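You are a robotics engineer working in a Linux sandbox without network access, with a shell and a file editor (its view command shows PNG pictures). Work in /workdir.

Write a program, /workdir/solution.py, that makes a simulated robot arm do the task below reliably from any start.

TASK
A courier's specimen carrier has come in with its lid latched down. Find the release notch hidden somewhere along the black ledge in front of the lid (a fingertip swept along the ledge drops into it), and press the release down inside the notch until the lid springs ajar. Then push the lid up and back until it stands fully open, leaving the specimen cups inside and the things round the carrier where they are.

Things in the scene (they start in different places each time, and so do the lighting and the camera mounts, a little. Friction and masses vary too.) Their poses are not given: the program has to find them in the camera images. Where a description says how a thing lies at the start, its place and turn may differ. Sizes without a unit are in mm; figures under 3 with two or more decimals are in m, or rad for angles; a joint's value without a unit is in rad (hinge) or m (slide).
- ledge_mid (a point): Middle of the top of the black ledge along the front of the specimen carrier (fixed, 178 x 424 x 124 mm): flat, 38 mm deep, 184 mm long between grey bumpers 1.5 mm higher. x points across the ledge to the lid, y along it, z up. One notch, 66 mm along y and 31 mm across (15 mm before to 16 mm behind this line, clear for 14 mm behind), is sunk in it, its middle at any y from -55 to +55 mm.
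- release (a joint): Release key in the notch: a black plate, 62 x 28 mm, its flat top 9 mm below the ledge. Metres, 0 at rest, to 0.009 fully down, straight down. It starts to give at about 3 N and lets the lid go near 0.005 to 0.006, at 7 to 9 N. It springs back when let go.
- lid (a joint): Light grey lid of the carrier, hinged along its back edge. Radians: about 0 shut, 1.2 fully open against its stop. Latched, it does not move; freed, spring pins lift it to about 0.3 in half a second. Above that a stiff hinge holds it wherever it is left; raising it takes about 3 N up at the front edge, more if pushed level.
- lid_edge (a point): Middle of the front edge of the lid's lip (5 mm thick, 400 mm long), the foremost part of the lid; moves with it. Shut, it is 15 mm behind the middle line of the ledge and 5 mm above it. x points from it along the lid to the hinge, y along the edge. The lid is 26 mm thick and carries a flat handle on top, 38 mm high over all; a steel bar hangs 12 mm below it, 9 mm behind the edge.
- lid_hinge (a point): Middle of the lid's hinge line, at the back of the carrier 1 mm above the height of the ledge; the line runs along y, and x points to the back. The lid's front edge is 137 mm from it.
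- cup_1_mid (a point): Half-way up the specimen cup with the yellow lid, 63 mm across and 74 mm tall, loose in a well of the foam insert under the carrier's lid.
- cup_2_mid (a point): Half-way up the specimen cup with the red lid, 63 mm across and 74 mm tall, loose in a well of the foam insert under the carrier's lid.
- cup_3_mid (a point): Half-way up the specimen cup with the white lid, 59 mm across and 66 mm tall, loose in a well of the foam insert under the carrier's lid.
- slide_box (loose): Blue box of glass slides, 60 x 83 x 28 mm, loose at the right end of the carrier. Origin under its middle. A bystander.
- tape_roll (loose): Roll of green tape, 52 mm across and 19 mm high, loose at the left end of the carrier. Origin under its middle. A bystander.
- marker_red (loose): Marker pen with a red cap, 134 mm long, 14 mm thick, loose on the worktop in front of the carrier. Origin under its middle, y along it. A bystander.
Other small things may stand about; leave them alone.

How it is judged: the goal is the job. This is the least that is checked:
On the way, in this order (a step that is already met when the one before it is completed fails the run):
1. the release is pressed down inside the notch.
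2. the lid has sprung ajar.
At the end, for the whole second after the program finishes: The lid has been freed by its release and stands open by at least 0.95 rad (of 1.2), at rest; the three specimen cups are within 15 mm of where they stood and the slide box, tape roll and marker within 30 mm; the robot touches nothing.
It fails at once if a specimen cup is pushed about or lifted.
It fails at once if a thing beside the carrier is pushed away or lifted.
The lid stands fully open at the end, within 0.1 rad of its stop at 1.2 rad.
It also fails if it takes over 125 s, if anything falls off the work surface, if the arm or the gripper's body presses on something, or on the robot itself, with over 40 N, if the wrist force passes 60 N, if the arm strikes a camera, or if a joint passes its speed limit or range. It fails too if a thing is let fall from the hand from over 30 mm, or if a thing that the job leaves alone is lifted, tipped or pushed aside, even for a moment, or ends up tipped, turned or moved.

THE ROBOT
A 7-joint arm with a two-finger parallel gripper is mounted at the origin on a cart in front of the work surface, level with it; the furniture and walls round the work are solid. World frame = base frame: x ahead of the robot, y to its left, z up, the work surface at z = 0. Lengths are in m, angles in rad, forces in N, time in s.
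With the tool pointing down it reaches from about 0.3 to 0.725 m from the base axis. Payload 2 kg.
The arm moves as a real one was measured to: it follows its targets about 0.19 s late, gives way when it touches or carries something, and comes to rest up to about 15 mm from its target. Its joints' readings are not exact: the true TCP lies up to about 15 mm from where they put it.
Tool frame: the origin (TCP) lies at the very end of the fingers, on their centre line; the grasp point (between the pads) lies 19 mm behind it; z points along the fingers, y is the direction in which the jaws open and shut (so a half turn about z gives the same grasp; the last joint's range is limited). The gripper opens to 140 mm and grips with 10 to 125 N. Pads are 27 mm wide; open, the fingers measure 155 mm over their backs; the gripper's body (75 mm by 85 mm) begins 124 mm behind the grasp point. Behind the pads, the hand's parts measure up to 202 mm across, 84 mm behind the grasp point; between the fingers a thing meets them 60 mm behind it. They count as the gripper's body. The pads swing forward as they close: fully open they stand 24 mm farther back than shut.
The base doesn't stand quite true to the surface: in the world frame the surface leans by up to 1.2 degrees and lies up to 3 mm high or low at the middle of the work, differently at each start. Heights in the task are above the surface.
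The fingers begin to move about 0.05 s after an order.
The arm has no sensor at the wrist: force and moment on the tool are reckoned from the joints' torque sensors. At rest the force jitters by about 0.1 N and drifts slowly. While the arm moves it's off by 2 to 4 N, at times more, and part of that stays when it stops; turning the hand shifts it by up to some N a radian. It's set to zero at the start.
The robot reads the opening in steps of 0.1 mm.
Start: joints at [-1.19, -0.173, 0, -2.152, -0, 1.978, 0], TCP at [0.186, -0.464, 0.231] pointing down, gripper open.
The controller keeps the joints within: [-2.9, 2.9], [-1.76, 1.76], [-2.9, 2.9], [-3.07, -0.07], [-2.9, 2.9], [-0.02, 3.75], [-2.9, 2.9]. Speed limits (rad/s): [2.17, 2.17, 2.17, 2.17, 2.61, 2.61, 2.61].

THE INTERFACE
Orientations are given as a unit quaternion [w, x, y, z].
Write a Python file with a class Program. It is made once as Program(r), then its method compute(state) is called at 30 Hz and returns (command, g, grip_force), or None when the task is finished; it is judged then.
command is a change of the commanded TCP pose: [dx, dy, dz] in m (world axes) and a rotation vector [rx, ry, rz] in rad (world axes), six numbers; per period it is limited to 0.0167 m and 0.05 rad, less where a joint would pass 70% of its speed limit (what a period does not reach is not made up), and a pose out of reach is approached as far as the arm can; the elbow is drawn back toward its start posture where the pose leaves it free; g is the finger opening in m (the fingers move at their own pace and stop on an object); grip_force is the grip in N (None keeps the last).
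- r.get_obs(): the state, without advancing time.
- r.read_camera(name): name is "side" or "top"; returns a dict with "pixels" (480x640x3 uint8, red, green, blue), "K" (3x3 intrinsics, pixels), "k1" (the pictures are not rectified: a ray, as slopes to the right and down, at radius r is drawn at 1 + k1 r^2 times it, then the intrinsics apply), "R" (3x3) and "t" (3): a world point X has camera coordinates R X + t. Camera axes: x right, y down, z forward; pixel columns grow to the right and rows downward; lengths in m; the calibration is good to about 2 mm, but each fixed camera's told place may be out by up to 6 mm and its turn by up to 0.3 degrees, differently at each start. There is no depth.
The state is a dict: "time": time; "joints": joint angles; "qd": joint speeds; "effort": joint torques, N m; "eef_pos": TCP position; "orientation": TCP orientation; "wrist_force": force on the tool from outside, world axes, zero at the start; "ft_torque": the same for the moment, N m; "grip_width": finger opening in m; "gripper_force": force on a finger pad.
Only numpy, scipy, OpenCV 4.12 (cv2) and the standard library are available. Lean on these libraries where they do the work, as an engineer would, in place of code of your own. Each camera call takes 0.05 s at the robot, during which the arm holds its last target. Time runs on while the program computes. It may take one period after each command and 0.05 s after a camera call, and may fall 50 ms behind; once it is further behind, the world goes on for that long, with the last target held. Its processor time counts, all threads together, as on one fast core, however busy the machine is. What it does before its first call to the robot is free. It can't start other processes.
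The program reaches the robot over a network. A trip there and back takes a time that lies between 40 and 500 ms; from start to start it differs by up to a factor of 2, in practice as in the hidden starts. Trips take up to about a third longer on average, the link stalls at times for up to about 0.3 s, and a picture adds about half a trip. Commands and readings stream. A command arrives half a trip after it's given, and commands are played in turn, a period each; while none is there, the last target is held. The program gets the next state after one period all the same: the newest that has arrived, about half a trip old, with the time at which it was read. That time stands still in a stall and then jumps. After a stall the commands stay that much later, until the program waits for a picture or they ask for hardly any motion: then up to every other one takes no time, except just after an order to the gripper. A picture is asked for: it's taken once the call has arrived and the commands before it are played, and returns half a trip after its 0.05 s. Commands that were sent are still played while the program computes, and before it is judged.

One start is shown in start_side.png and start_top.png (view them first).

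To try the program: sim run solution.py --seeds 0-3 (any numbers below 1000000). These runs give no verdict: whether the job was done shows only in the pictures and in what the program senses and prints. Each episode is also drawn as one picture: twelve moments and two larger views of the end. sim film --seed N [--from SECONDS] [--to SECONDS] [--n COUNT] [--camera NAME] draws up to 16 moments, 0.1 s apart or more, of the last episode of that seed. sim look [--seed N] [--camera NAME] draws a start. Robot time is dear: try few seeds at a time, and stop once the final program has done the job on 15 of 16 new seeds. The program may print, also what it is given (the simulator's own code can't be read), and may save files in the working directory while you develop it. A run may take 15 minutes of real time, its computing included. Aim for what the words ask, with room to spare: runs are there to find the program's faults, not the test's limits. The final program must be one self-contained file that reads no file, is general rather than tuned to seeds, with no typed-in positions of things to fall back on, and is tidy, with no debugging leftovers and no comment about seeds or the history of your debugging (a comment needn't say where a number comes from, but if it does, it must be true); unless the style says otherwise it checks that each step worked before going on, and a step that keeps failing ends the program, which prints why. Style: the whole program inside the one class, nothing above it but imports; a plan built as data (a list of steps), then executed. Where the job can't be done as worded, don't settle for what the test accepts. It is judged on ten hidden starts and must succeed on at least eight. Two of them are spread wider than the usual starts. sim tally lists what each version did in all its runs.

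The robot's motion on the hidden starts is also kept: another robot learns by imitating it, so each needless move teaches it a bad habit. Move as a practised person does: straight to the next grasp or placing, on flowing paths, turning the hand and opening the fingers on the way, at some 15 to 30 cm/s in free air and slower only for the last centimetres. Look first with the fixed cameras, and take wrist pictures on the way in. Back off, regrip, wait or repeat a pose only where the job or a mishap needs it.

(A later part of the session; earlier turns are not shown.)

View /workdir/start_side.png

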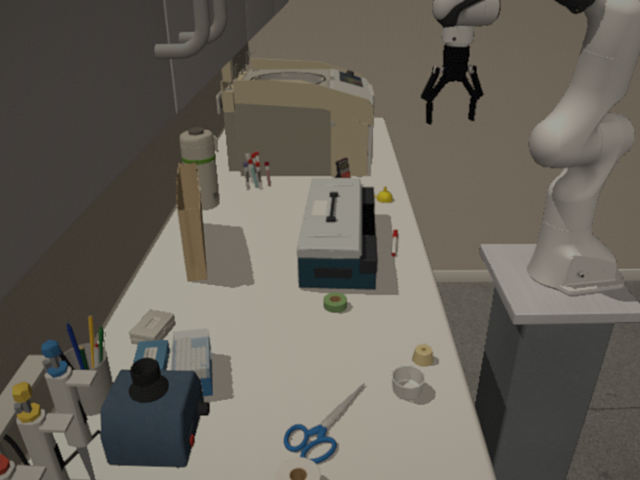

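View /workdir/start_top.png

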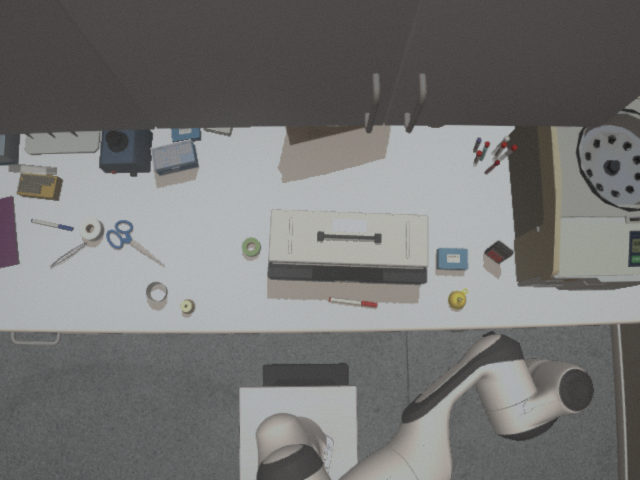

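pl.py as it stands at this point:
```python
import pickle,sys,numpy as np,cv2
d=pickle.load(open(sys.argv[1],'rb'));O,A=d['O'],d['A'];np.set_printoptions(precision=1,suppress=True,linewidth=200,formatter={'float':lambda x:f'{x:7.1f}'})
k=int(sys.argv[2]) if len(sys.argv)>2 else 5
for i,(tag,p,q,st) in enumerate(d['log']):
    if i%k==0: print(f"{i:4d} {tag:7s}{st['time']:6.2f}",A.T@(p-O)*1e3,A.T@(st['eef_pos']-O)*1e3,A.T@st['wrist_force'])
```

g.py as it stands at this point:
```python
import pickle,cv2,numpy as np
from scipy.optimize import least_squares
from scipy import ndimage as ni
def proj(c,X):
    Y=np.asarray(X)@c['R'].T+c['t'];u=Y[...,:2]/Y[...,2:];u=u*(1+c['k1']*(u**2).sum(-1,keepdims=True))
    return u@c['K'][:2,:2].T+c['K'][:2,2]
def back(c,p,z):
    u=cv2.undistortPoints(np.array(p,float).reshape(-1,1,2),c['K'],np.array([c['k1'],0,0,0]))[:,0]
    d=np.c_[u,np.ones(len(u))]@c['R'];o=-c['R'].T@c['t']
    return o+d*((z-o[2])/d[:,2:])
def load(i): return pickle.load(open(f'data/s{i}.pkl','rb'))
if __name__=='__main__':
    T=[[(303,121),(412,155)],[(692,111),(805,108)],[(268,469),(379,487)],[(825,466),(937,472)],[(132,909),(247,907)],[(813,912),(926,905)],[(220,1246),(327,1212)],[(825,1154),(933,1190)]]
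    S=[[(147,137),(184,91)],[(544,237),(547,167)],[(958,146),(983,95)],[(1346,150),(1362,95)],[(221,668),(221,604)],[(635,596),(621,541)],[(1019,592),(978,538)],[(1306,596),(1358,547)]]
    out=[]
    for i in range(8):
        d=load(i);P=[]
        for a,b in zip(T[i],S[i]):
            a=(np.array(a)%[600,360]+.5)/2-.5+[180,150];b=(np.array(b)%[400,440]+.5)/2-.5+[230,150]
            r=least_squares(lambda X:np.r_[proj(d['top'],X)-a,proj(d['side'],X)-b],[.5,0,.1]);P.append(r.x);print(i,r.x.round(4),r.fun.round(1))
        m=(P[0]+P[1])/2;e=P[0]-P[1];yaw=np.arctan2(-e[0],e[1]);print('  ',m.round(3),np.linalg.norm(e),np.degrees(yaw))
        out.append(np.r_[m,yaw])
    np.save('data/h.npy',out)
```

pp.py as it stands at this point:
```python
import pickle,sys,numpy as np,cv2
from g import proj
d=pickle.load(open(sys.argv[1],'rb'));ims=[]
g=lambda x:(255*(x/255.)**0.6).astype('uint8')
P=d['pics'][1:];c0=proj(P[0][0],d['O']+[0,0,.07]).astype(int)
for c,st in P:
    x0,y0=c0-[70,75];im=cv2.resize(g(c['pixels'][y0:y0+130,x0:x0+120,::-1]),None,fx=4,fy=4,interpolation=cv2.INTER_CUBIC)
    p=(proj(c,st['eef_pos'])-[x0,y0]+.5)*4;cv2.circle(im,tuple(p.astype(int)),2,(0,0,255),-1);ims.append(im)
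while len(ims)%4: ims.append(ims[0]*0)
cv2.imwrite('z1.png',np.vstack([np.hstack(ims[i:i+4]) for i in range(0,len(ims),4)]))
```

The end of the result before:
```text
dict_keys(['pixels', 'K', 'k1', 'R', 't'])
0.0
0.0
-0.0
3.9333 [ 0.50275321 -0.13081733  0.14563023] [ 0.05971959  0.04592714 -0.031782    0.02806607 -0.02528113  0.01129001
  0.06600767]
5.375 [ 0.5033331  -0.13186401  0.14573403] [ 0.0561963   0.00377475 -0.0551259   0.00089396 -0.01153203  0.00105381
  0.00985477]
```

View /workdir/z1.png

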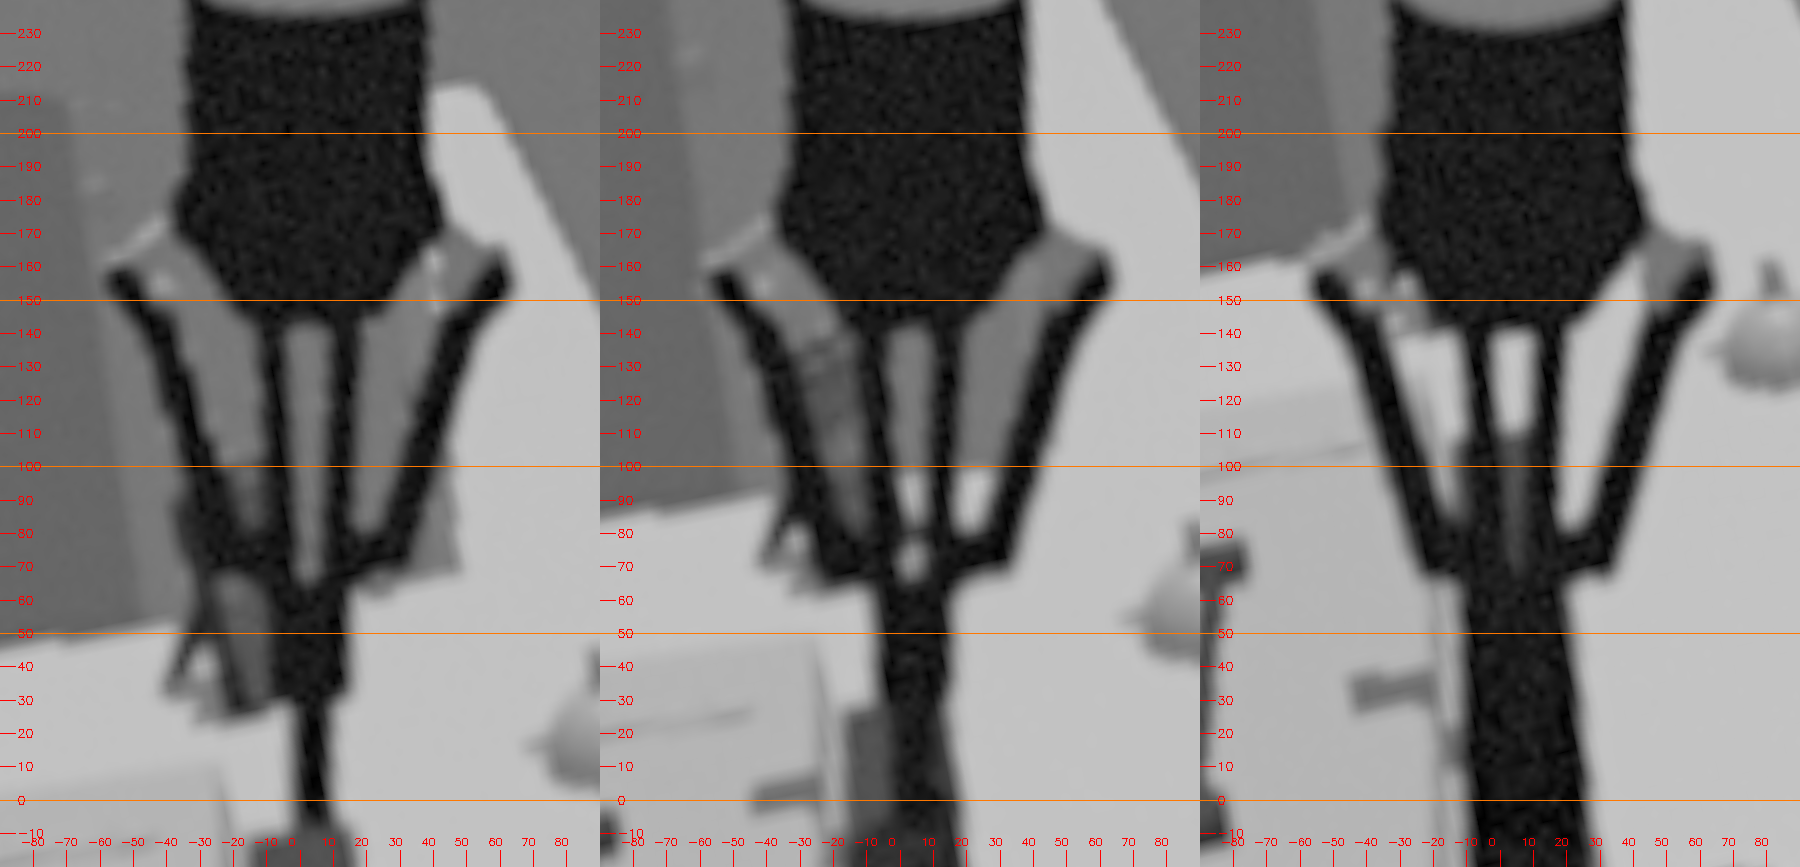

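```bash
cd /workdir; cat > solution.py <<'E'
import cv2
import numpy as np
from scipy.interpolate import BSpline
from scipy.spatial.transform import Rotation


class Program:
    """Feel for the release notch with the shut fingers, press it, push the lid open.

    Places are given in the ledge frame: origin at the middle of the ledge's top,
    x toward the lid, y along the ledge, z up. Each step is a generator that yields
    one command per period and returns None, or the reason why it failed.
    """

    DT = 1 / 30
    GRIP = 60.0
    TRIES = 3

    # The carrier.
    LEDGE_HEIGHT = 0.085
    LIP = np.array([0.015, 0.0, 0.007])
    HINGE = np.array([0.152, 0.0, 0.001])
    EDGE = np.array([0.015, 0.0, 0.005])
    HANDLE = np.array([0.0895, 0.0, 0.033])
    LID_STOP = 1.2

    # Dark outlines to match in the pictures: polygons in mm, mirrored in their second coordinate.
    HANDLE_SHAPE = [[(-5, 0), (5, 0), (5, 66), (12, 66), (12, 84), (-12, 84), (-12, 66), (-5, 66)]]
    CARRIER_SHAPE = [[(-21, 0), (17, 0), (17, 212), (-21, 212)],
                     [(x + 94, y) for x, y in HANDLE_SHAPE[0]]]
    HAND_SHAPE = [[(0, 0), (0, 4), (37, 4), (37, 9), (60, 9), (60, 0)],
                  [(60, 4), (60, 9), (146, 13), (146, 8)],
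                  [(72, 6), (74, 28), (140, 48), (155, 59), (155, 51), (140, 40), (76, 20), (76, 6)],
                  [(150, 0), (150, 18), (176, 40), (195, 35), (195, 0)]]

    # The hand.
    TILT = np.radians(12)       # fingertips lead toward the lid
    PAD_HALF_WIDTH = 0.0135
    PAD_THICKNESS = 0.0075
    SLIP = 0.4                  # the tip tends this far toward the lid per length of downward preload

    # The moves.
    TRACK = 0.001               # x of the fingertip's track along the ledge
    SWEEP_FROM, SWEEP_TO = -0.088, 0.060
    HOVER = 0.050
    PRELOAD = 0.011
    DROP = 0.0045
    KEY_DOWN = 0.0165

    def __init__(self, r):
        self.r = r
        # (name, step, name of the step to go back to when it fails)
        self.plan = [
            ("find carrier", self.find_carrier, "find carrier"),
            ("go over ledge", self.go_over_ledge, "go over ledge"),
            ("sight hand", self.sight_hand, "sight hand"),
            ("touch ledge", self.touch_ledge, "go over ledge"),
            ("sweep to notch", self.sweep_to_notch, "go over ledge"),
            ("press release", self.press_release, "go over ledge"),
            ("push lid open", self.push_lid_open, "push lid open"),
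        ]
        self.run = self.execute()
        self.shift = np.zeros(3)    # where the arm's readings put the ledge frame's origin

    # ---------------------------------------------------------------- execution

    def compute(self, state):
        self.state = state
        command = next(self.run, None)
        return None if command is None else (command, 0.0, self.GRIP)

    def execute(self):
        self.target = np.array(self.state["eef_pos"])
        self.turn = self.orientation(self.state)
        names = [name for name, _, _ in self.plan]
        failures = dict.fromkeys(names, 0)
        i = 0
        while i < len(self.plan):
            self.step, action, back_to = self.plan[i]
            fault = yield from action()
            if fault is None:
                i += 1
                continue
            failures[self.step] += 1
            print(f"{self.step}: {fault}")
            if failures[self.step] == self.TRIES:
                print(f"giving up: '{self.step}' failed {self.TRIES} times")
                return
            i = names.index(back_to)

    # -------------------------------------------------------------------- steps

    def find_carrier(self):
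        """The top view gives the turn and the place along the ledge, the side view the rest."""
        top, self.side = self.picture("top"), self.picture("side")
        yield from ()
        middle = np.array([0.5, 0.0, self.LEDGE_HEIGHT])
        fits = [(*self.match(top, middle, self.about("z", yaw), self.CARRIER_SHAPE,
                             reach=(0.22, 0.30), step=0.005), yaw)
                for yaw in np.radians(np.arange(-40, 41, 4))]
        score, origin, yaw = max(fits, key=lambda fit: fit[0])
        if score < 0.6:
            return "no carrier in the top view"
        for _ in range(2):
            yaw, origin = self.fit_lip(top, yaw, origin)
        self.axes = self.about("z", yaw)
        handle = origin + self.axes @ self.HANDLE
        top_score, from_top = self.match(top, handle, self.axes, self.HANDLE_SHAPE, (0.015, 0.025))
        side_score, from_side = self.match(self.side, from_top, self.axes, self.HANDLE_SHAPE, (0.03, 0.05))
        if min(top_score, side_score) < 0.6:
            return "the lid's handle is not where it should be"
        ray, along = self.ray(self.side, from_side), self.axes[:, 1]
        handle = from_side + ray * ((from_top - from_side) @ along) / (ray @ along)
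        self.origin = handle - self.axes @ self.HANDLE

    def go_over_ledge(self):
        here = self.commanded()
        goal = np.array([self.TRACK, self.SWEEP_FROM, self.HOVER])
        way = [here, goal + [0, 0, 0.07], goal]
        if here[2] < self.HOVER:
            way[1:2] = [[*here[:2], self.HOVER + 0.01]]
        hand = self.axes @ self.about("y", -self.TILT) @ [[0, -1, 0], [-1, 0, 0], [0, 0, -1]]
        yield from self.follow(self.spline(way), 0.28, Rotation.from_matrix(hand))

    def sight_hand(self):
        """Seeing hand and carrier in one camera cancels the errors of both arm and camera."""
        yield from self.hold(0.15)
        side = self.picture("side")
        state = self.r.get_obs()
        x, y, z = self.orientation(state).as_matrix().T
        plane = np.column_stack([-z, y, x])
        ray = self.ray(side, state["eef_pos"] - 0.1 * z)
        depth = (ray @ plane)[:2] / (ray @ x) * self.PAD_HALF_WIDTH
        score, seen = self.match(side, state["eef_pos"], plane, self.HAND_SHAPE, (0.035, 0.035), smear=depth)
        if score < 0.45:
            return "the hand is not seen"
        self.shift = (state["eef_pos"] - seen) @ self.axes
        self.sight_line = (ray + self.ray(side, self.origin)) @ self.axes

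    def touch_ledge(self):
        """Come down, ever slower, until the fingertip stands on the end of the ledge."""
        start, floor = self.commanded(), -0.032
        point, seen = start.copy(), []
        for t in np.arange(1, 135) * self.DT:
            point[2] -= min(0.5 * t, 1.3 * (point[2] - floor)) * self.DT
            point[:2] = start[:2] + self.ease(t / 0.5) * ([self.TRACK, self.SWEEP_FROM] - start[:2])
            yield self.command(point + [self.SLIP * min(point[2], 0), 0, 0])
            now, height, force = self.state["time"], self.tip()[2], self.state["wrist_force"][2]
            seen.append((now, height, force))
            past = np.array([row for row in seen if row[0] <= now - 0.1])
            if len(past) < 10 or height > start[2] - 0.015:
                continue
            if past[-1, 1] - height < 0.0006 and force > np.median(past[:, 2]) + 4:
                break
        else:
            return "nothing under the fingertip"
        # What the side view could not tell, the distance along its line of sight, the touch does.
        error = height - 0.0015
        if abs(error) > 0.016:
            return f"touched something {error * 1000:.0f} mm off the ledge's height"
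        self.shift += self.sight_line * error / self.sight_line[2]

    def sweep_to_notch(self):
        """Slide along the ledge under a light preload until the fingertip drops."""
        start = self.commanded()
        y, trim, trail = start[1], 0.0, [self.tip()]
        level = trail[0][2]
        for t in np.arange(1, 200) * self.DT:
            y = min(y + 0.045 * min(t / 0.3, 1) * self.DT, self.SWEEP_TO + 0.03)
            goal = np.array([self.TRACK - self.SLIP * self.PRELOAD + trim, y, level - self.PRELOAD])
            blend = self.ease(t / 0.35)
            yield self.command(start + [blend, 1, blend] * (goal - start))
            tip = self.tip()
            behind = [p[2] for p in trail if p[1] < tip[1] - 0.012] or [trail[0][2]]
            level = np.median(behind[-12:])
            if tip[2] < level - self.DROP:
                self.shift[2] += level
                return None
            if tip[1] > self.SWEEP_TO:
                break
            if tip[1] > trail[0][1] + 0.004:
                trim = np.clip(trim + 0.9 * (self.TRACK - tip[0]) * self.DT, -0.008, 0.008)
            trail.append(tip)
        return "the fingertip did not drop anywhere"

    def press_release(self):
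        """Let go of the sideways pull and press until the key is down and the lid is seen ajar."""
        start = self.commanded()
        z = start[2]
        for floor in (-0.040, -0.052):
            for t in np.arange(1, 50) * self.DT:
                tip = self.tip()
                z = max(z - 0.05 * self.DT, floor)
                goal = [self.TRACK + self.SLIP * min(z - tip[2], 0), tip[1]]
                xy = self.commanded()[:2]
                yield self.command([*(xy + 0.2 * (goal - xy)), z])
                if tip[2] < -self.KEY_DOWN and z == floor:
                    break
            self.angle = self.ajar_angle(self.picture("side"))
            if self.angle > 0.15:
                return None
        return "the lid stays shut"

    def push_lid_open(self):
        """Rise out of the notch and carry the lid's edge round its arc on the backs of the pads."""
        here = self.commanded()
        y = self.tip()[1]
        angles = np.linspace(max(self.angle, 0.3), self.LID_STOP + 0.1, 10)
        arc = [self.push_point(angle, y) for angle in angles]
        way = [here, [self.TRACK, y, 0.0], [self.TRACK, y, arc[0][2]], arc[0], *arc]
        yield from self.follow(self.spline(way), 0.11)
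        yield from self.hold(0.1)
        yield from self.follow(self.spline([arc[-1], arc[-1] + [-0.08, 0, 0.02]]), 0.2)
        self.picture("top"), self.picture("side")

    def push_point(self, angle, y):
        """The TCP target that presses the pads' back against the lid's edge at this lid angle."""
        edge = self.on_lid(self.EDGE, angle)
        reach_under, lead = 0.026, 0.010
        return edge + [0, y, 0] + self.about("y", -self.TILT) @ [lead - self.PAD_THICKNESS, 0, -reach_under]

    # ------------------------------------------------------------------- motion

    def tip(self):
        return (self.state["eef_pos"] - self.origin) @ self.axes - self.shift

    def commanded(self):
        return (self.target - self.origin) @ self.axes - self.shift

    def command(self, point, turn=None):
        target = self.origin + self.axes @ (point + self.shift)
        turn = self.turn if turn is None else turn
        change = np.r_[target - self.target, (turn * self.turn.inv()).as_rotvec()]
        self.target, self.turn = target, turn
        return change

    def hold(self, seconds):
        for _ in range(round(seconds / self.DT)):
            yield np.zeros(6)

    def follow(self, path, speed, turn=None):
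        """Run along the path, easing in and out, and take up the given turn on the way."""
        length = np.r_[0, np.cumsum(np.linalg.norm(np.diff(path, axis=0), axis=1))]
        ramp = 0.2 + 1.6 * speed
        duration = length[-1] / speed + ramp
        t = np.linspace(0, duration, round(duration / self.DT) + 2)[1:-1]
        pace = self.ease(t / ramp) * self.ease((duration - t) / ramp)
        first = self.turn
        twist = np.zeros(3) if turn is None else (turn * first.inv()).as_rotvec()
        for share in np.cumsum(pace) / pace.sum():
            point = np.array([np.interp(share * length[-1], length, axis) for axis in path.T])
            yield self.command(point, Rotation.from_rotvec(twist * self.ease(share / 0.9)) * first)

    @staticmethod
    def spline(corners):
        """A smooth path from the first point to the last that rounds those between."""
        degree = min(2, len(corners) - 1)
        knots = np.r_[[0] * degree, np.linspace(0, 1, len(corners) - degree + 1), [1] * degree]
        return BSpline(knots, np.array(corners, float), degree)(np.linspace(0, 1, 200))

    @staticmethod
    def ease(u):
        u = np.clip(u, 0, 1)
        return u * u * (3 - 2 * u)

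    # ----------------------------------------------------------------- geometry

    @staticmethod
    def about(axis, angle):
        return Rotation.from_euler(axis, angle).as_matrix()

    @staticmethod
    def orientation(state):
        return Rotation.from_quat(np.roll(state["orientation"], -1))

    def on_lid(self, point, angle):
        """Where a point of the shut lid is when the lid stands at this angle."""
        return self.HINGE + (point - self.HINGE) @ self.about("y", angle).T

    # ------------------------------------------------------------------- vision

    def picture(self, name):
        camera = self.r.read_camera(name)
        return dict(camera, grey=cv2.cvtColor(camera["pixels"], cv2.COLOR_RGB2GRAY).astype(np.float32))

    @staticmethod
    def ray(camera, point):
        ray = point + camera["R"].T @ camera["t"]
        return ray / np.linalg.norm(ray)

    @staticmethod
    def sample(camera, points):
        """The brightness at a two-dimensional array of world points."""
        seen = points @ camera["R"].T + camera["t"]
        slopes = seen[..., :2] / seen[..., 2:]
        slopes *= 1 + camera["k1"] * (slopes ** 2).sum(-1, keepdims=True)
        pixels = (slopes @ camera["K"][:2, :2].T + camera["K"][:2, 2]).astype(np.float32)
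        return cv2.remap(camera["grey"], pixels, None, cv2.INTER_LINEAR, borderMode=cv2.BORDER_REPLICATE)

    def rectify(self, camera, origin, axes, us, vs):
        """The picture laid on the plane of the first two axes: rows at us, columns at vs."""
        return self.sample(camera, origin + us[:, None, None] * axes[:, 0] + vs[None, :, None] * axes[:, 1])

    def match(self, camera, origin, axes, shape, reach, step=0.001, smear=(0, 0)):
        """Find a dark outline in a plane, within reach of origin. Returns the score and the place."""
        polygons = [(np.array(polygon) * [0.001, side * 0.001] + share * np.array(smear)) / step
                    for polygon in shape for side in (1, -1) for share in (-1, -0.5, 0, 0.5, 1)]
        corners = np.vstack(polygons)
        low = np.floor(corners.min(0) - 0.015 / step).astype(int)
        high = np.ceil(corners.max(0) + 0.015 / step).astype(int)
        template = np.full(high - low + 1, 255, np.uint8)
        for polygon in polygons:
            cv2.fillPoly(template, [np.round((polygon - low)[:, ::-1] * 16).astype(np.int32)], 0, shift=4)
        template = cv2.GaussianBlur(template.astype(np.float32), (0, 0), 0.002 / step)
        spare = np.round(np.array(reach) / step).astype(int)
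        us, vs = (step * np.arange(a, b + 1) for a, b in zip(low - spare, high + spare))
        scores = cv2.matchTemplate(self.rectify(camera, origin, axes, us, vs), template, cv2.TM_CCOEFF_NORMED)
        _, score, _, best = cv2.minMaxLoc(scores)
        return score, origin + axes[:, :2] @ (best[::-1] - spare) * step

    def fit_lip(self, top, yaw, origin):
        """Refine the carrier's turn and place on the line where the light lip meets the dark ledge."""
        axes = self.about("z", yaw)
        us, vs = np.arange(-0.015, 0.015, 0.0005), np.arange(-0.18, 0.181, 0.002)
        strip = cv2.GaussianBlur(self.rectify(top, origin + axes @ self.LIP, axes, us, vs), (15, 5), 0)
        edge = np.c_[us[np.gradient(strip, axis=0).argmax(0)], vs] * 1000
        du, dv, u, v = cv2.fitLine(edge.astype(np.float32), cv2.DIST_HUBER, 0, 0.01, 0.01).ravel()
        return yaw - np.arctan(du / dv), origin + axes[:, 0] * (u - v * du / dv) / 1000

    def ajar_angle(self, side):
        """The lid angle at which its handle best fits the side view."""
        angles = np.arange(0, 0.46, 0.03)
        scores = [self.match(side, self.origin + self.axes @ self.on_lid(self.HANDLE, angle),
                             self.axes @ self.about("y", angle), self.HANDLE_SHAPE, (0.002, 0.004), 0.002)[0]
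                  for angle in angles]
        return angles[np.argmax(scores)] if max(scores) > 0.4 else 0.0
E
cat > tail.py <<'E'

import pickle as _pk
_P=Program
class Program(_P):
    def __init__(s,r):
        super().__init__(r);s.log=[];s.pics=[];s.ev=[];s.last=None
    def picture(s,n):
        c=super().picture(n);s.pics.append((n,s.step,{k:v for k,v in c.items() if k!='grey'},s.r.get_obs()));return c
    def match(s,*a,**k):
        o=super().match(*a,**k)
        if a[3] is s.HAND_SHAPE: print('   hand score %.2f'%o[0])
        return o
    def compute(s,st):
        c=super().compute(st)
        if s.step!=s.last or c is None:
            s.last=s.step
            if hasattr(s,'origin'): print('%5.2f %-15s tip'%(st['time'],s.step),(s.tip()*1e3).round(1),'shift',(s.shift*1e3).round(1),'angle',getattr(s,'angle',None))
        if hasattr(s,'origin'): s.log.append((s.step,s.commanded(),s.tip(),st))
        if c is None:
            o=s.origin;nm='data/r_%d_%d.pkl'%(o[0]*1000,o[1]*1000)
            print(nm,'yaw %.1f'%np.degrees(np.arctan2(s.axes[1,0],s.axes[0,0])),o.round(3),'q4min %.2f'%min(l[3]['joints'][3] for l in s.log))
            _pk.dump(dict(log=s.log,pics=s.pics,O=o,A=s.axes,shift=s.shift),open(nm,'wb'))
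        return c
E
cat > pl.py <<'E'
import pickle,sys,numpy as np
d=pickle.load(open(sys.argv[1],'rb'));A=d['A'];np.set_printoptions(linewidth=200,formatter={'float':lambda x:f'{x:6.1f}'})
k=int(sys.argv[2]) if len(sys.argv)>2 else 4
for i,(tag,c,t,st) in enumerate(d['log']):
    if i%k==0 and (tag[:2]!='go') and (len(sys.argv)<4 or tag[:2] in sys.argv[3]): print(f"{tag[:5]} {st['time']:5.2f}",c*1e3,t*1e3,A.T@st['wrist_force'])
E
cat > off.py <<'E'
import pickle,numpy as np,time
from solution import Program
class R:
    def __init__(s,d):s.d=d
    def read_camera(s,n):return s.d[n]
    def get_obs(s):return s.d['st']
if __name__=='__main__':
  for i in range(8):
    d=pickle.load(open(f'data/s{i}.pkl','rb'));P=Program(R(d));t=time.process_time()
    print(list(P.find_carrier()),P.origin.round(4),np.degrees(np.arctan2(P.axes[1,0],P.axes[0,0])).round(2),round(time.process_time()-t,2),P.ajar_angle(P.side))
    if i==3:
        for c,st in pickle.load(open('data/e1_3.pkl','rb'))['pics'][1:]:
            P.r=R(dict(side=c,st=st));list(P.sight_hand());print('  ',P.shift*1e3)
E
python off.py
```

```text
[] [ 0.5023 -0.1098  0.0761] -17.55 0.17 0.0
[] [0.5144 0.12   0.0861] 0.36 0.25 0.03
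[] [ 0.5163 -0.0903  0.0713] -11.45 0.11 0.03
[] [ 0.52   -0.0445  0.0835] -4.07 0.11 0.03
   [ 6.41429965  0.10953336 -1.96080659]
   [ 1.64111191 -0.00535828  2.30363256]
   [2.79547696 0.01082415 1.47823928]
   [2.78609756 0.00346601 1.49587712]
   [ 3.80075197e+00 -1.24422409e-03  1.59821242e+00]
   [3.78975431e+00 1.27081602e-03 1.62411843e+00]
   [3.75398189 0.02628841 1.70497181]
   [3.55175215 0.09268053 2.7159652 ]
[] [0.4508 0.063  0.0817] -0.02 0.13 0.03
[] [ 0.425  -0.0414  0.0814] 2.9 0.11 0.0
[] [ 0.4666 -0.0791  0.0823] 19.34 0.11 0.03
[] [ 0.5459 -0.0391  0.085 ] -20.0 0.11 0.0
```

```bash
cd /workdir; cat solution.py tail.py > dev.py; sim run dev.py --seeds 3; python pl.py $(ls -t data/r_*|head -1) 3
```

```text
seed 3: ran (15.19 s)
  peaks (forces smoothed over 0.04 s; joint_speed as a share of its limit): {'wrist_N': 17.08, 'joint_speed': 0.31}
  printed:
     0.00 go over ledge   tip [-303.1 -442.7  148.5] shift [0. 0. 0.] angle None
     3.09 sight hand      tip [ -21.8 -107.1   87. ] shift [0. 0. 0.] angle None
       hand score 0.72
     3.24 touch ledge     tip [-11.8 -89.8  69.3] shift [2.  0.  0.4] angle None
     4.94 sweep to notch  tip [  0.4 -94.1   1.5] shift [1.6 7.9 3.9] angle None
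     7.42 press release   tip [ -2.6 -12.8  -8.8] shift [1.6 7.9 4.5] angle None
     9.03 push lid open   tip [ -1.    0.6 -15.2] shift [1.6 7.9 4.5] angle 0.3
    12.96 push lid open   tip [ 87.5  -0.7 111.6] shift [1.6 7.9 4.5] angle 0.3
    data/r_519_-44.pkl yaw -4.1 [ 0.52  -0.045  0.084] q4min -2.57
seed 3 drawn, picture: /workdir/pics/film_10_3.png
1 run
sight  3.09 [   1.0  -88.0   50.0] [ -21.8 -107.1   87.0] [   0.7   -2.3   -2.2]
sight  3.21 [   1.0  -88.0   50.0] [ -11.8  -92.4   73.5] [   1.5   -0.8    0.0]
touch  3.72 [  -0.8  -88.0   46.3] [  -6.5  -86.3   48.4] [  -1.6   -1.4   -2.1]
touch  3.80 [  -0.3  -88.0   38.1] [  -6.1  -86.0   48.9] [  -0.7   -0.7   -1.9]
touch  3.91 [   0.3  -88.0   29.4] [  -5.8  -85.6   49.1] [  -1.0   -0.3   -2.0]
touch  4.01 [   0.8  -88.0   21.7] [  -5.7  -85.5   49.2] [  -0.6   -0.1   -2.0]
touch  4.12 [   1.0  -88.0   15.0] [  -5.3  -85.9   49.0] [  -1.2   -0.8   -0.5]
touch  4.17 [   1.0  -88.0    9.2] [  -4.5  -86.2   48.2] [  -0.4   -0.4   -0.4]
touch  4.31 [   1.0  -88.0    4.1] [  -1.8  -86.7   41.0] [  -0.9   -1.4   -1.0]
touch  4.42 [   0.8  -88.0   -0.4] [  -0.9  -86.7   31.7] [  -0.8   -0.8   -0.4]
touch  4.52 [  -0.7  -88.0   -4.4] [  -0.7  -86.6   23.1] [  -0.5   -1.5   -0.3]
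touch  4.58 [  -2.1  -88.0   -7.8] [  -0.5  -86.5   18.1] [  -0.1   -1.9   -0.4]
touch  4.72 [  -3.3  -88.0  -10.8] [  -0.3  -86.4    9.5] [  -0.4   -1.0   -0.6]
touch  4.81 [  -4.4  -88.0  -13.4] [  -0.2  -86.3    5.8] [  -0.1    0.3   -0.1]
touch  4.91 [  -5.3  -88.0  -15.8] [  -0.0  -86.3    5.0] [  -4.7    0.9    7.9]
sweep  5.03 [  -4.6  -94.8  -17.3] [   0.4  -94.1    1.4] [  -5.7    1.1   11.0]
sweep  5.12 [  -4.0  -92.3  -13.3] [   0.4  -94.0    1.4] [  -5.3    1.4   12.7]
sweep  5.21 [  -3.5  -88.3  -10.0] [   0.4  -94.0    1.3] [  -6.0    1.8   13.1]
sweep  5.30 [  -3.4  -83.8   -9.5] [   0.4  -93.9    1.3] [  -6.0    2.3   14.1]
sweep  5.42 [  -3.4  -79.3   -9.5] [   0.4  -93.8    1.4] [  -4.6    0.6   11.6]
sweep  5.48 [  -3.4  -74.8   -9.5] [   0.4  -93.7    1.5] [  -3.7   -0.4   10.2]
sweep  5.61 [  -3.4  -70.3   -9.5] [   0.4  -93.5    1.6] [  -2.4   -2.3    7.2]
sweep  5.70 [  -3.4  -65.8   -9.5] [   0.4  -93.4    1.6] [  -1.7   -4.0    6.2]
sweep  5.81 [  -3.4  -61.3   -9.5] [   0.5  -93.2    1.6] [  -1.4   -6.2    7.4]
sweep  5.90 [  -3.4  -56.8   -9.5] [   0.5  -93.0    1.6] [  -2.1   -7.6    6.0]
sweep  6.01 [  -3.4  -52.3   -9.5] [   0.6  -92.7    1.6] [  -2.2   -8.2    5.7]
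sweep  6.11 [  -3.4  -47.8   -9.5] [   1.5  -90.3    1.5] [  -1.6   -7.3    5.1]
sweep  6.18 [  -3.5  -43.3   -9.5] [   2.4  -85.5    1.3] [   1.8   -3.5    0.7]
sweep  6.32 [  -3.6  -38.8   -9.4] [   3.3  -74.8    0.5] [  -0.5   -6.8    4.2]
sweep  6.39 [  -3.9  -34.3   -9.5] [   3.9  -71.0    0.6] [  -1.0   -7.0    4.1]
sweep  6.49 [  -4.2  -29.8   -9.5] [   4.5  -67.0    0.6] [  -1.2   -8.1    4.8]
sweep  6.62 [  -4.5  -25.3   -9.5] [   5.2  -62.7    0.6] [   0.1   -7.3    6.5]
sweep  6.72 [  -4.9  -20.8   -9.8] [   5.7  -58.3    0.7] [  -0.5   -7.7    4.7]
sweep  6.83 [  -5.4  -16.3  -10.4] [   6.1  -53.6    0.7] [  -1.5   -9.1    3.6]
sweep  6.90 [  -5.9  -11.8  -10.4] [   6.3  -49.9    0.7] [  -0.6   -7.6    4.1]
sweep  7.02 [  -6.4   -7.3  -10.4] [   6.6  -44.1    0.7] [  -0.5   -9.2    5.0]
sweep  7.12 [  -6.9   -2.8  -10.3] [   6.8  -39.1    0.6] [   0.7   -9.3    3.6]
sweep  7.22 [  -7.4    1.7  -10.3] [   6.8  -34.0    0.3] [   2.4   -5.9    2.4]
sweep  7.31 [  -7.8    6.2  -10.3] [   3.2  -25.0   -3.1] [  -0.6   -1.6   -3.6]
press  7.42 [  -6.4    4.8  -12.6] [  -2.6  -12.8   -8.8] [  -0.9   -4.3   -0.6]
press  7.51 [  -4.2   -2.1  -17.6] [  -2.3   -8.6   -8.8] [   0.4   -4.4   -0.4]
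press  7.60 [  -4.1   -4.3  -22.6] [  -2.2   -6.1   -8.8] [   1.0   -5.3    1.4]
press  7.72 [  -5.0   -4.3  -27.6] [  -2.2   -3.5   -8.8] [   0.8   -4.5    1.7]
press  7.81 [  -6.4   -2.9  -32.6] [  -2.2   -0.7   -8.8] [   0.6   -4.4    0.4]
press  7.89 [  -8.1   -1.4  -37.6] [  -2.1    0.2   -8.7] [   0.2   -2.6    0.6]
press  8.01 [  -9.7   -0.7  -40.0] [  -2.1   -0.0   -9.2] [  -0.7    0.3    3.1]
press  8.12 [ -10.2   -0.4  -40.0] [  -2.0    0.1  -11.0] [  -2.8   -0.2    7.4]
press  8.22 [ -10.3   -0.1  -40.0] [  -1.8    0.2  -12.1] [  -3.4   -0.4    8.7]
press  8.28 [ -10.1    0.1  -40.0] [  -1.7    0.3  -12.7] [  -3.3   -0.0   10.5]
press  8.37 [  -9.9    0.2  -40.0] [  -1.5    0.4  -13.6] [  -3.7   -0.9   12.9]
press  8.52 [  -9.5    0.4  -40.0] [  -1.1    0.6  -15.3] [  -4.7   -0.4   12.9]
press  8.61 [  -9.2    0.5  -40.0] [  -1.1    0.6  -15.3] [  -4.5   -0.4   12.8]
press  8.72 [  -9.0    0.5  -40.0] [  -1.1    0.6  -15.3] [  -4.5   -0.3   12.7]
press  8.82 [  -9.0    0.6  -40.0] [  -1.0    0.6  -15.3] [  -4.3   -0.3   12.1]
press  8.93 [  -8.9    0.6  -40.0] [  -1.0    0.6  -15.2] [  -4.4   -0.4   11.8]
press  8.99 [  -8.9    0.6  -40.0] [  -1.0    0.6  -15.2] [  -4.2   -0.2   11.6]
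push   9.58 [  -8.7    0.6  -39.0] [  -1.0    0.7  -15.2] [  -3.7   -0.4   10.8]
push   9.67 [  -7.6    0.6  -34.7] [  -1.0    0.7  -15.2] [  -3.9   -0.4   11.0]
push   9.77 [  -5.7    0.6  -26.5] [  -1.0    0.7  -15.2] [  -3.8   -0.4   11.1]
push   9.88 [  -3.3    0.6  -16.1] [  -1.0    0.7  -15.2] [  -3.9   -0.5   11.2]
push   9.98 [  -1.1    0.6   -5.5] [  -1.0    0.7  -15.2] [  -3.8   -0.5   11.1]
push  10.07 [   0.6    0.6    5.3] [  -1.0    0.7  -15.2] [  -3.8   -0.2   10.7]
push  10.17 [   2.6    0.6   15.8] [  -0.8    0.7  -14.9] [  -4.4   -0.6    8.3]
push  10.28 [  12.1    0.6   20.2] [  -0.7    0.7  -14.6] [  -2.5   -1.5    1.8]
push  10.38 [  23.0    0.6   20.4] [  -0.8    0.6  -12.6] [  -4.4   -1.5    1.4]
push  10.49 [  31.5    0.6   23.8] [  -0.1    0.4   -6.2] [  -1.0   -1.5   -0.9]
push  10.56 [  35.8    0.6   33.8] [   2.7    0.5   -0.7] [  -0.3   -0.7   -3.0]
push  10.68 [  40.7    0.6   43.5] [   8.4    1.0    9.6] [  -1.1   -2.2   -2.9]
push  10.79 [  46.5    0.6   52.7] [  16.8    1.5   18.8] [  -0.3   -0.9   -0.8]
push  10.89 [  52.9    0.6   61.4] [  23.3    1.7   23.7] [  -5.1   -2.0   -0.8]
push  11.00 [  60.0    0.6   69.7] [  23.1    1.5   24.7] [  -3.6   -1.8   -4.1]
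push  11.08 [  67.7    0.6   77.3] [  23.8    1.3   27.4] [  -3.7   -1.2   -4.6]
push  11.14 [  76.0    0.6   84.3] [  25.0    1.1   30.9] [  -5.2   -2.7   -3.9]
push  11.28 [  84.9    0.6   90.6] [  29.5    0.7   41.6] [  -6.9   -1.6   -3.8]
push  11.39 [  94.2    0.6   96.2] [  33.7    0.4   51.8] [  -8.5   -3.3   -1.5]
push  11.50 [ 103.9    0.6  101.0] [  38.6    0.1   61.3] [  -8.7   -1.9   -1.5]
push  11.58 [ 113.9    0.6  104.9] [  43.5   -0.1   69.3] [  -9.0   -2.4    0.0]
push  11.68 [ 121.9    0.6  107.5] [  50.9   -0.3   79.2] [  -9.3   -2.5   -0.1]
push  11.79 [ 126.1    0.6  108.9] [  60.8   -0.6   90.0] [  -8.7   -3.0    2.0]
push  11.89 [ 127.1    0.6  109.2] [  71.7   -0.8   99.4] [  -7.3   -1.7    1.8]
push  12.00 [ 127.1    0.6  109.2] [  85.5   -0.8  108.1] [  -6.3   -1.9    1.2]
push  12.09 [ 126.2    0.6  109.4] [  90.0   -0.9  109.6] [ -14.4   -2.9    7.2]
push  12.17 [ 121.8    0.6  110.5] [  90.0   -1.1  109.8] [ -14.2   -2.2    5.8]
push  12.29 [ 112.6    0.6  112.8] [  89.9   -1.3  109.9] [ -14.2   -2.5    4.8]
push  12.39 [  98.5    0.6  116.3] [  89.9   -1.3  109.9] [ -15.3   -2.9    6.1]
push  12.49 [  81.2    0.6  120.6] [  89.8   -1.3  109.9] [ -15.4   -2.8    5.4]
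push  12.54 [  65.7    0.6  124.5] [  89.8   -1.3  109.9] [ -15.5   -2.6    5.4]
push  12.69 [  54.8    0.6  127.2] [  89.7   -1.3  109.9] [ -14.2   -2.8    4.1]
push  12.78 [  48.9    0.6  128.7] [  88.9   -1.3  109.9] [  -6.0   -2.4   -1.3]
push  12.90 [  47.1    0.6  129.1] [  88.5   -1.2  110.2] [  -0.8   -0.8   -3.7]
```

View /workdir/pics/film_10_3.png

```bash
cd /workdir; sim film --seed 3 --from 9.6 --to 12.6 --n 12 --camera side; cat > pp.py <<'E'
import pickle,sys,numpy as np,cv2
from g import proj
g=lambda x:(255*(x/255.)**0.7).astype('uint8');rows=[]
for f in sys.argv[1:]:
    d=pickle.load(open(f,'rb'));ims=[]
    for n,s,c,st in d['pics'][-3:]:
        x0,y0=proj(c,d['O']+[.08,0,.04]).astype(int)-[100,100];ims.append(cv2.resize(g(c['pixels'][y0:y0+200,x0:x0+200,::-1]),None,fx=3,fy=3,interpolation=cv2.INTER_CUBIC))
    rows.append(np.hstack(ims))
cv2.imwrite('z1.png',np.vstack(rows))
E
python pp.py data/r_519_-44.pkl
```

View /workdir/z1.png

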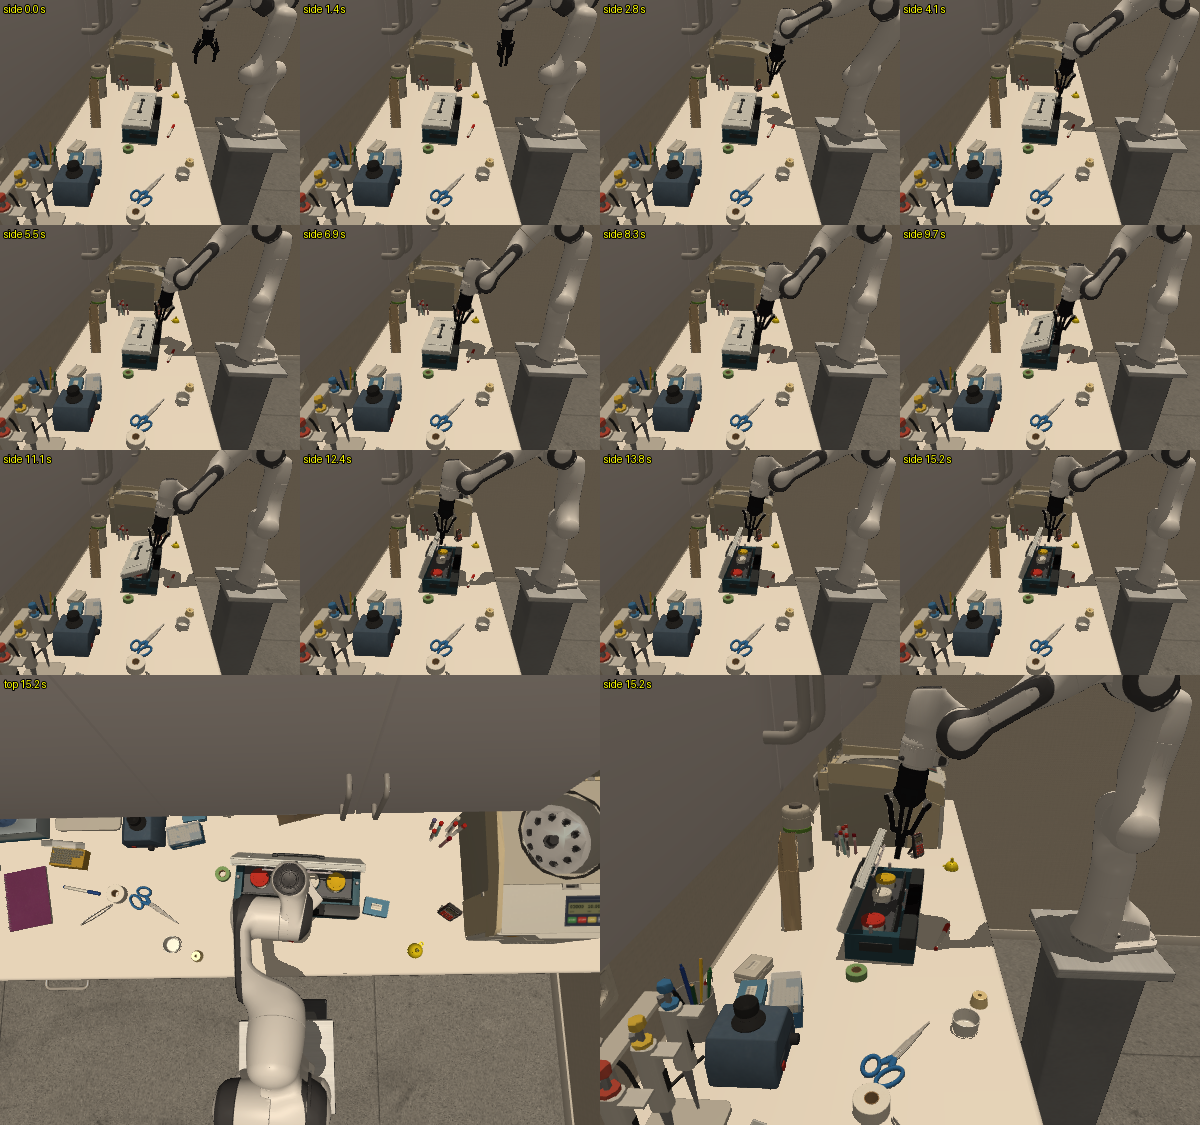

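```text
picture: /workdir/pics/part_0_3.png
```

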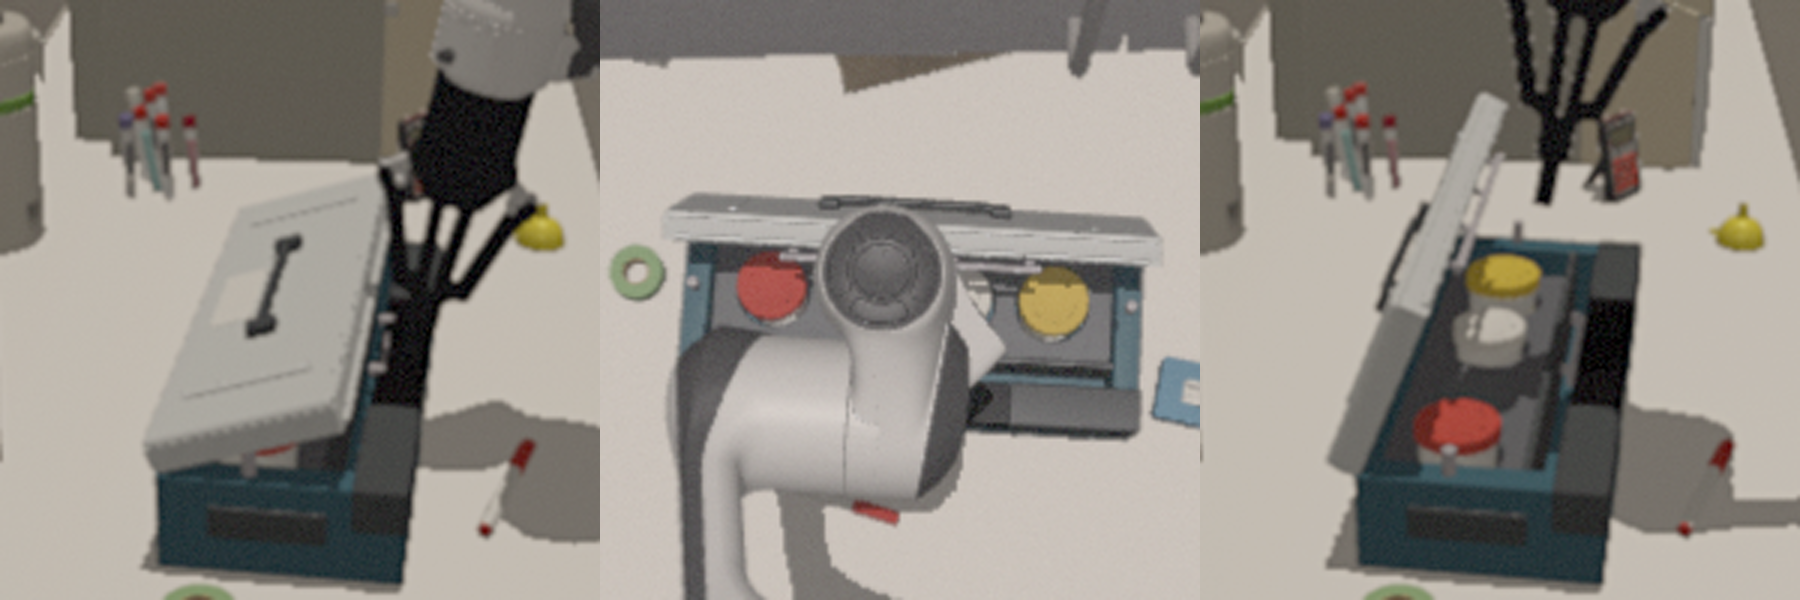

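```bash
cd /workdir; python - <<'E'
s=open('solution.py').read()
def rep(a,b):
    global s
    assert s.count(a)==1,a
    s=s.replace(a,b)
def between(a,b,new):
    global s
    i=s.index(a);j=s.index(b,i);s=s[:i]+new+s[j:]
rep("""    SLIP = 0.4                  # the tip tends this far toward the lid per length of downward preload
""","""    SLIP = 0.4                  # the tip tends this far toward the lid per length of downward preload
    STICTION = 0.005            # how far the arm lags when it slowly stretches or draws in
""")
between("    TRACK = 0.001","    def __init__","""    SWEEP_FROM, SWEEP_TO = -0.095, 0.060
    SWEEP_SPEED = 0.05
    HOVER = 0.050
    PRELOAD = 0.010             # target below the ledge while sweeping
    DROP = 0.0045               # a fall of this much means the notch
    KEY_DOWN = 0.016            # depth of the fingertip that frees the lid

""")
rep("""        self.shift = np.zeros(3)    # where the arm's readings put the ledge frame's origin
""","""        self.shift = np.zeros(3)    # where the arm's readings put the ledge frame's origin
        self.track = 0.001          # x of the fingertip's track along the ledge
""")
s=s.replace("self.TRACK","self.track")
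rep("top, self.side = self.picture(\"top\"), self.picture(\"side\")","top, side = self.picture(\"top\"), self.picture(\"side\")")
s=s.replace("self.side,","side,")
rep("""        self.origin = handle - self.axes @ self.HANDLE
""","""        self.origin = handle - self.axes @ self.HANDLE
        self.top_origin = from_top - self.axes @ self.HANDLE
""")
between("    def sweep_to_notch","    # ------------------------------------------------------------------- motion",'''    def sweep_to_notch(self):
        """Slide along the ledge under a light preload until the fingertip drops or meets a wall."""
        start = self.commanded()
        y, trim, trail = start[1], 0.0, [self.tip()]
        level = trail[0][2]
        for t in np.arange(1, 180) * self.DT:
            tip = self.tip()
            behind = [p[2] for p in trail if p[1] < tip[1] - 0.012] or [trail[0][2]]
            level = np.median(behind[-12:])
            if tip[2] < level - self.DROP or self.state["wrist_force"] @ self.axes[:, 1] < -20:
                self.shift[2] += level
                return None
            if tip[1] > self.SWEEP_TO:
                break
            trail.append(tip)
            stray = self.track - tip[0]
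            if tip[1] > trail[0][1] + 0.004:
                trim = np.clip(trim + 0.6 * stray * self.DT, -0.006, 0.006)
            outward = self.axes[:2, 1] @ self.target[:2] / np.linalg.norm(self.target[:2])
            x = (self.track - self.SLIP * self.PRELOAD + 0.4 * stray + trim
                 + self.STICTION * np.clip(outward / 0.1, -1, 1))
            y = min(y + self.SWEEP_SPEED * self.DT, self.SWEEP_TO + 0.02)
            goal = [x, y + 0.012, level - self.PRELOAD]     # the lead takes up the pads' drag
            yield self.command(start + self.ease(t / 0.35) * (goal - start))
        self.track += 0.003
        return "the fingertip did not drop anywhere"

    def press_release(self):
        """Let go of the sideways pull and press until the key is down and the lid is seen ajar."""
        for floor in (-0.048, -0.058):
            for _ in range(45):
                tip, point = self.tip(), self.commanded()
                if tip[2] < -0.026:
                    self.track += 0.003
                    return "the fingertip has slipped off the ledge"
                if tip[2] < -self.KEY_DOWN and point[2] < floor + 0.001:
                    break
                point[2] = max(point[2] - 0.07 * self.DT, floor)
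                goal = [self.track + self.SLIP * min(point[2] - tip[2], 0), tip[1]]
                point[:2] += 0.2 * (goal - point[:2])
                yield self.command(point)
            self.angle = self.ajar_angle(self.picture("side"))
            if self.angle > 0.1:
                return None
        return "the lid stays shut"

    def push_lid_open(self):
        """Carry the lid's edge round its arc on the back of the pads, then draw the hand clear."""
        here, y = self.commanded(), self.tip()[1]
        angles = np.linspace(max(self.angle, 0.3), self.LID_STOP + 0.03, 10)
        arc = [self.push_point(angle, y) for angle in angles]
        way = [here, arc[0] - [0.032, 0, 0], arc[0], *arc]
        if here[2] < 0:
            way.insert(1, [self.track, y, 0.0])
        yield from self.follow(self.spline(way), 0.11)
        yield from self.hold(0.1)
        yield from self.follow(self.spline([arc[-1], arc[-1] + [-0.08, 0, 0.02]]), 0.2)
        self.angle = self.open_angle(self.picture("top"))
        if self.angle < self.LID_STOP - 0.07:
            return f"the lid stands at {self.angle:.2f} rad"

    def push_point(self, angle, y):
        """The TCP target that leans the pads on the lid's edge, their end well below the steel bar."""
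        overlap = np.interp(angle, [0.3, self.LID_STOP], [0.030, 0.042])
        lead = 0.010
        offset = self.about("y", -self.TILT) @ [lead - self.PAD_THICKNESS, y, -overlap]
        return self.on_lid(self.EDGE, angle) + offset

''')
s+='''
    def open_angle(self, top):
        """The lid angle at which the top view turns from the dark inside to the light lid."""
        angles = np.arange(0.1, 1.45, 0.01)
        edge = np.array([self.on_lid(self.EDGE, angle) for angle in angles])
        found = []
        for end in (-1, 1):     # the arm may hide one end of the lid
            points = edge[:, None] + np.outer(end * np.linspace(0.14, 0.17, 12), [0, 1, 0])
            darkest = self.sample(top, self.top_origin + points @ self.axes.T).min(1)
            rise = np.convolve(darkest, np.repeat([1, -1], 6), "valid")
            found.append((rise.max(), angles[rise.argmax() + 6]))
        clearest = max(rise for rise, _ in found)
        return max(angle for rise, angle in found if rise > 0.6 * clearest)
'''
open('solution.py','w').write(s)
E
python - <<'E'
import sys;sys.path.insert(0,'/workdir')
import os;os.chdir('/workdir')
from off import *
d=pickle.load(open('data/r_519_-44.pkl','rb'));P=Program(R(dict(top=d['pics'][0][2],side=d['pics'][1][2])));list(P.find_carrier())
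P.r=R(dict(top=d['pics'][-2][2]));print(P.open_angle(P.picture('top')))
E
sed -i 's/for n,s,c,st in d\[.pics.\]\[-3:\]/for n,s,c,st in d["pics"][-3:]/' pp.py
cat solution.py tail.py > dev.py; sim run dev.py --seeds 5-7
```

```text
1.1799999999999995
seed 5: ran (14.58 s, 0.06 s of it while the program computed)
  peaks (forces smoothed over 0.04 s; joint_speed as a share of its limit): {'wrist_N': 33.65, 'joint_speed': 0.25}
  printed:
     0.00 go over ledge   tip [-259.9 -410.6  150.7] shift [0. 0. 0.] angle None
     3.34 sight hand      tip [ -32.8 -140.8   97.4] shift [0. 0. 0.] angle None
       hand score 0.73
     3.49 touch ledge     tip [ -16.7 -114.5   78.1] shift [ 1.7 -0.   6.5] angle None
     5.54 sweep to notch  tip [  0.8 -94.2   1.5] shift [1.9 0.8 6.9] angle None
     7.41 press release   tip [ -1. -26.  -6.] shift [1.9 0.8 7.6] angle None
     8.34 push lid open   tip [ -2.    0.8 -17.5] shift [1.9 0.8 7.6] angle 0.32999999999999996
    12.38 push lid open   tip [91.5 -1.3 95.3] shift [1.9 0.8 7.6] angle 1.1899999999999995
    data/r_424_-41.pkl yaw 2.9 [ 0.425 -0.041  0.081] q4min -2.86
seed 6: ran (13.76 s, 0.05 s of it while the program computed)
  peaks (forces smoothed over 0.04 s; joint_speed as a share of its limit): {'wrist_N': 26.79, 'joint_speed': 0.18}
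  printed:
     0.00 go over ledge   tip [-392.3 -270.9  149.7] shift [0. 0. 0.] angle None
     2.98 sight hand      tip [ -56.6 -120.2  101.4] shift [0. 0. 0.] angle None
       hand score 0.79
     3.10 touch ledge     tip [ -33.1 -107.2   82.4] shift [ 2.5 -0.1  7.7] angle None
     4.90 sweep to notch  tip [  -1.7 -101.     1.5] shift [ 6.   8.2 11.6] angle None
     7.30 press release   tip [-0.2 -5.6 -5.4] shift [ 6.   8.2 11.9] angle None
     8.04 push lid open   tip [ -1.8  16.5 -16.4] shift [ 6.   8.2 11.9] angle 0.36
    11.83 push lid open   tip [86.1 12.9 97. ] shift [ 6.   8.2 11.9] angle 1.1999999999999995
    data/r_466_-79.pkl yaw 19.3 [ 0.467 -0.079  0.082] q4min -2.70
seed 7: ran (15.77 s, 0.07 s of it while the program computed)
  peaks (forces smoothed over 0.04 s; joint_speed as a share of its limit): {'wrist_N': 18.53, 'joint_speed': 0.42}
  printed:
     0.00 go over ledge   tip [-192.4 -522.9  147. ] shift [0. 0. 0.] angle None
     3.40 sight hand      tip [ -31.9 -165.2  103.7] shift [0. 0. 0.] angle None
       hand score 0.65
     3.58 touch ledge     tip [ -18.1 -123.3   81.9] shift [-0.2 -0.   6.1] angle None
     5.65 sweep to notch  tip [ -1.2 -94.2   1.5] shift [-0.1 -0.3  5.9] angle None
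     8.53 press release   tip [ 0.  31.9 -5.5] shift [-0.1 -0.3  8.7] angle None
     9.66 push lid open   tip [ -0.2  57.5 -16. ] shift [-0.1 -0.3  8.7] angle 0.3
    13.60 push lid open   tip [95.5 51.8 94.1] shift [-0.1 -0.3  8.7] angle 1.2599999999999996
    data/r_545_-39.pkl yaw -20.0 [ 0.546 -0.039  0.085] q4min -2.52
seed 5 drawn, picture: /workdir/pics/film_13_5.png
seed 6 drawn, picture: /workdir/pics/film_13_6.png
seed 7 drawn, picture: /workdir/pics/film_13_7.png
3 run
```

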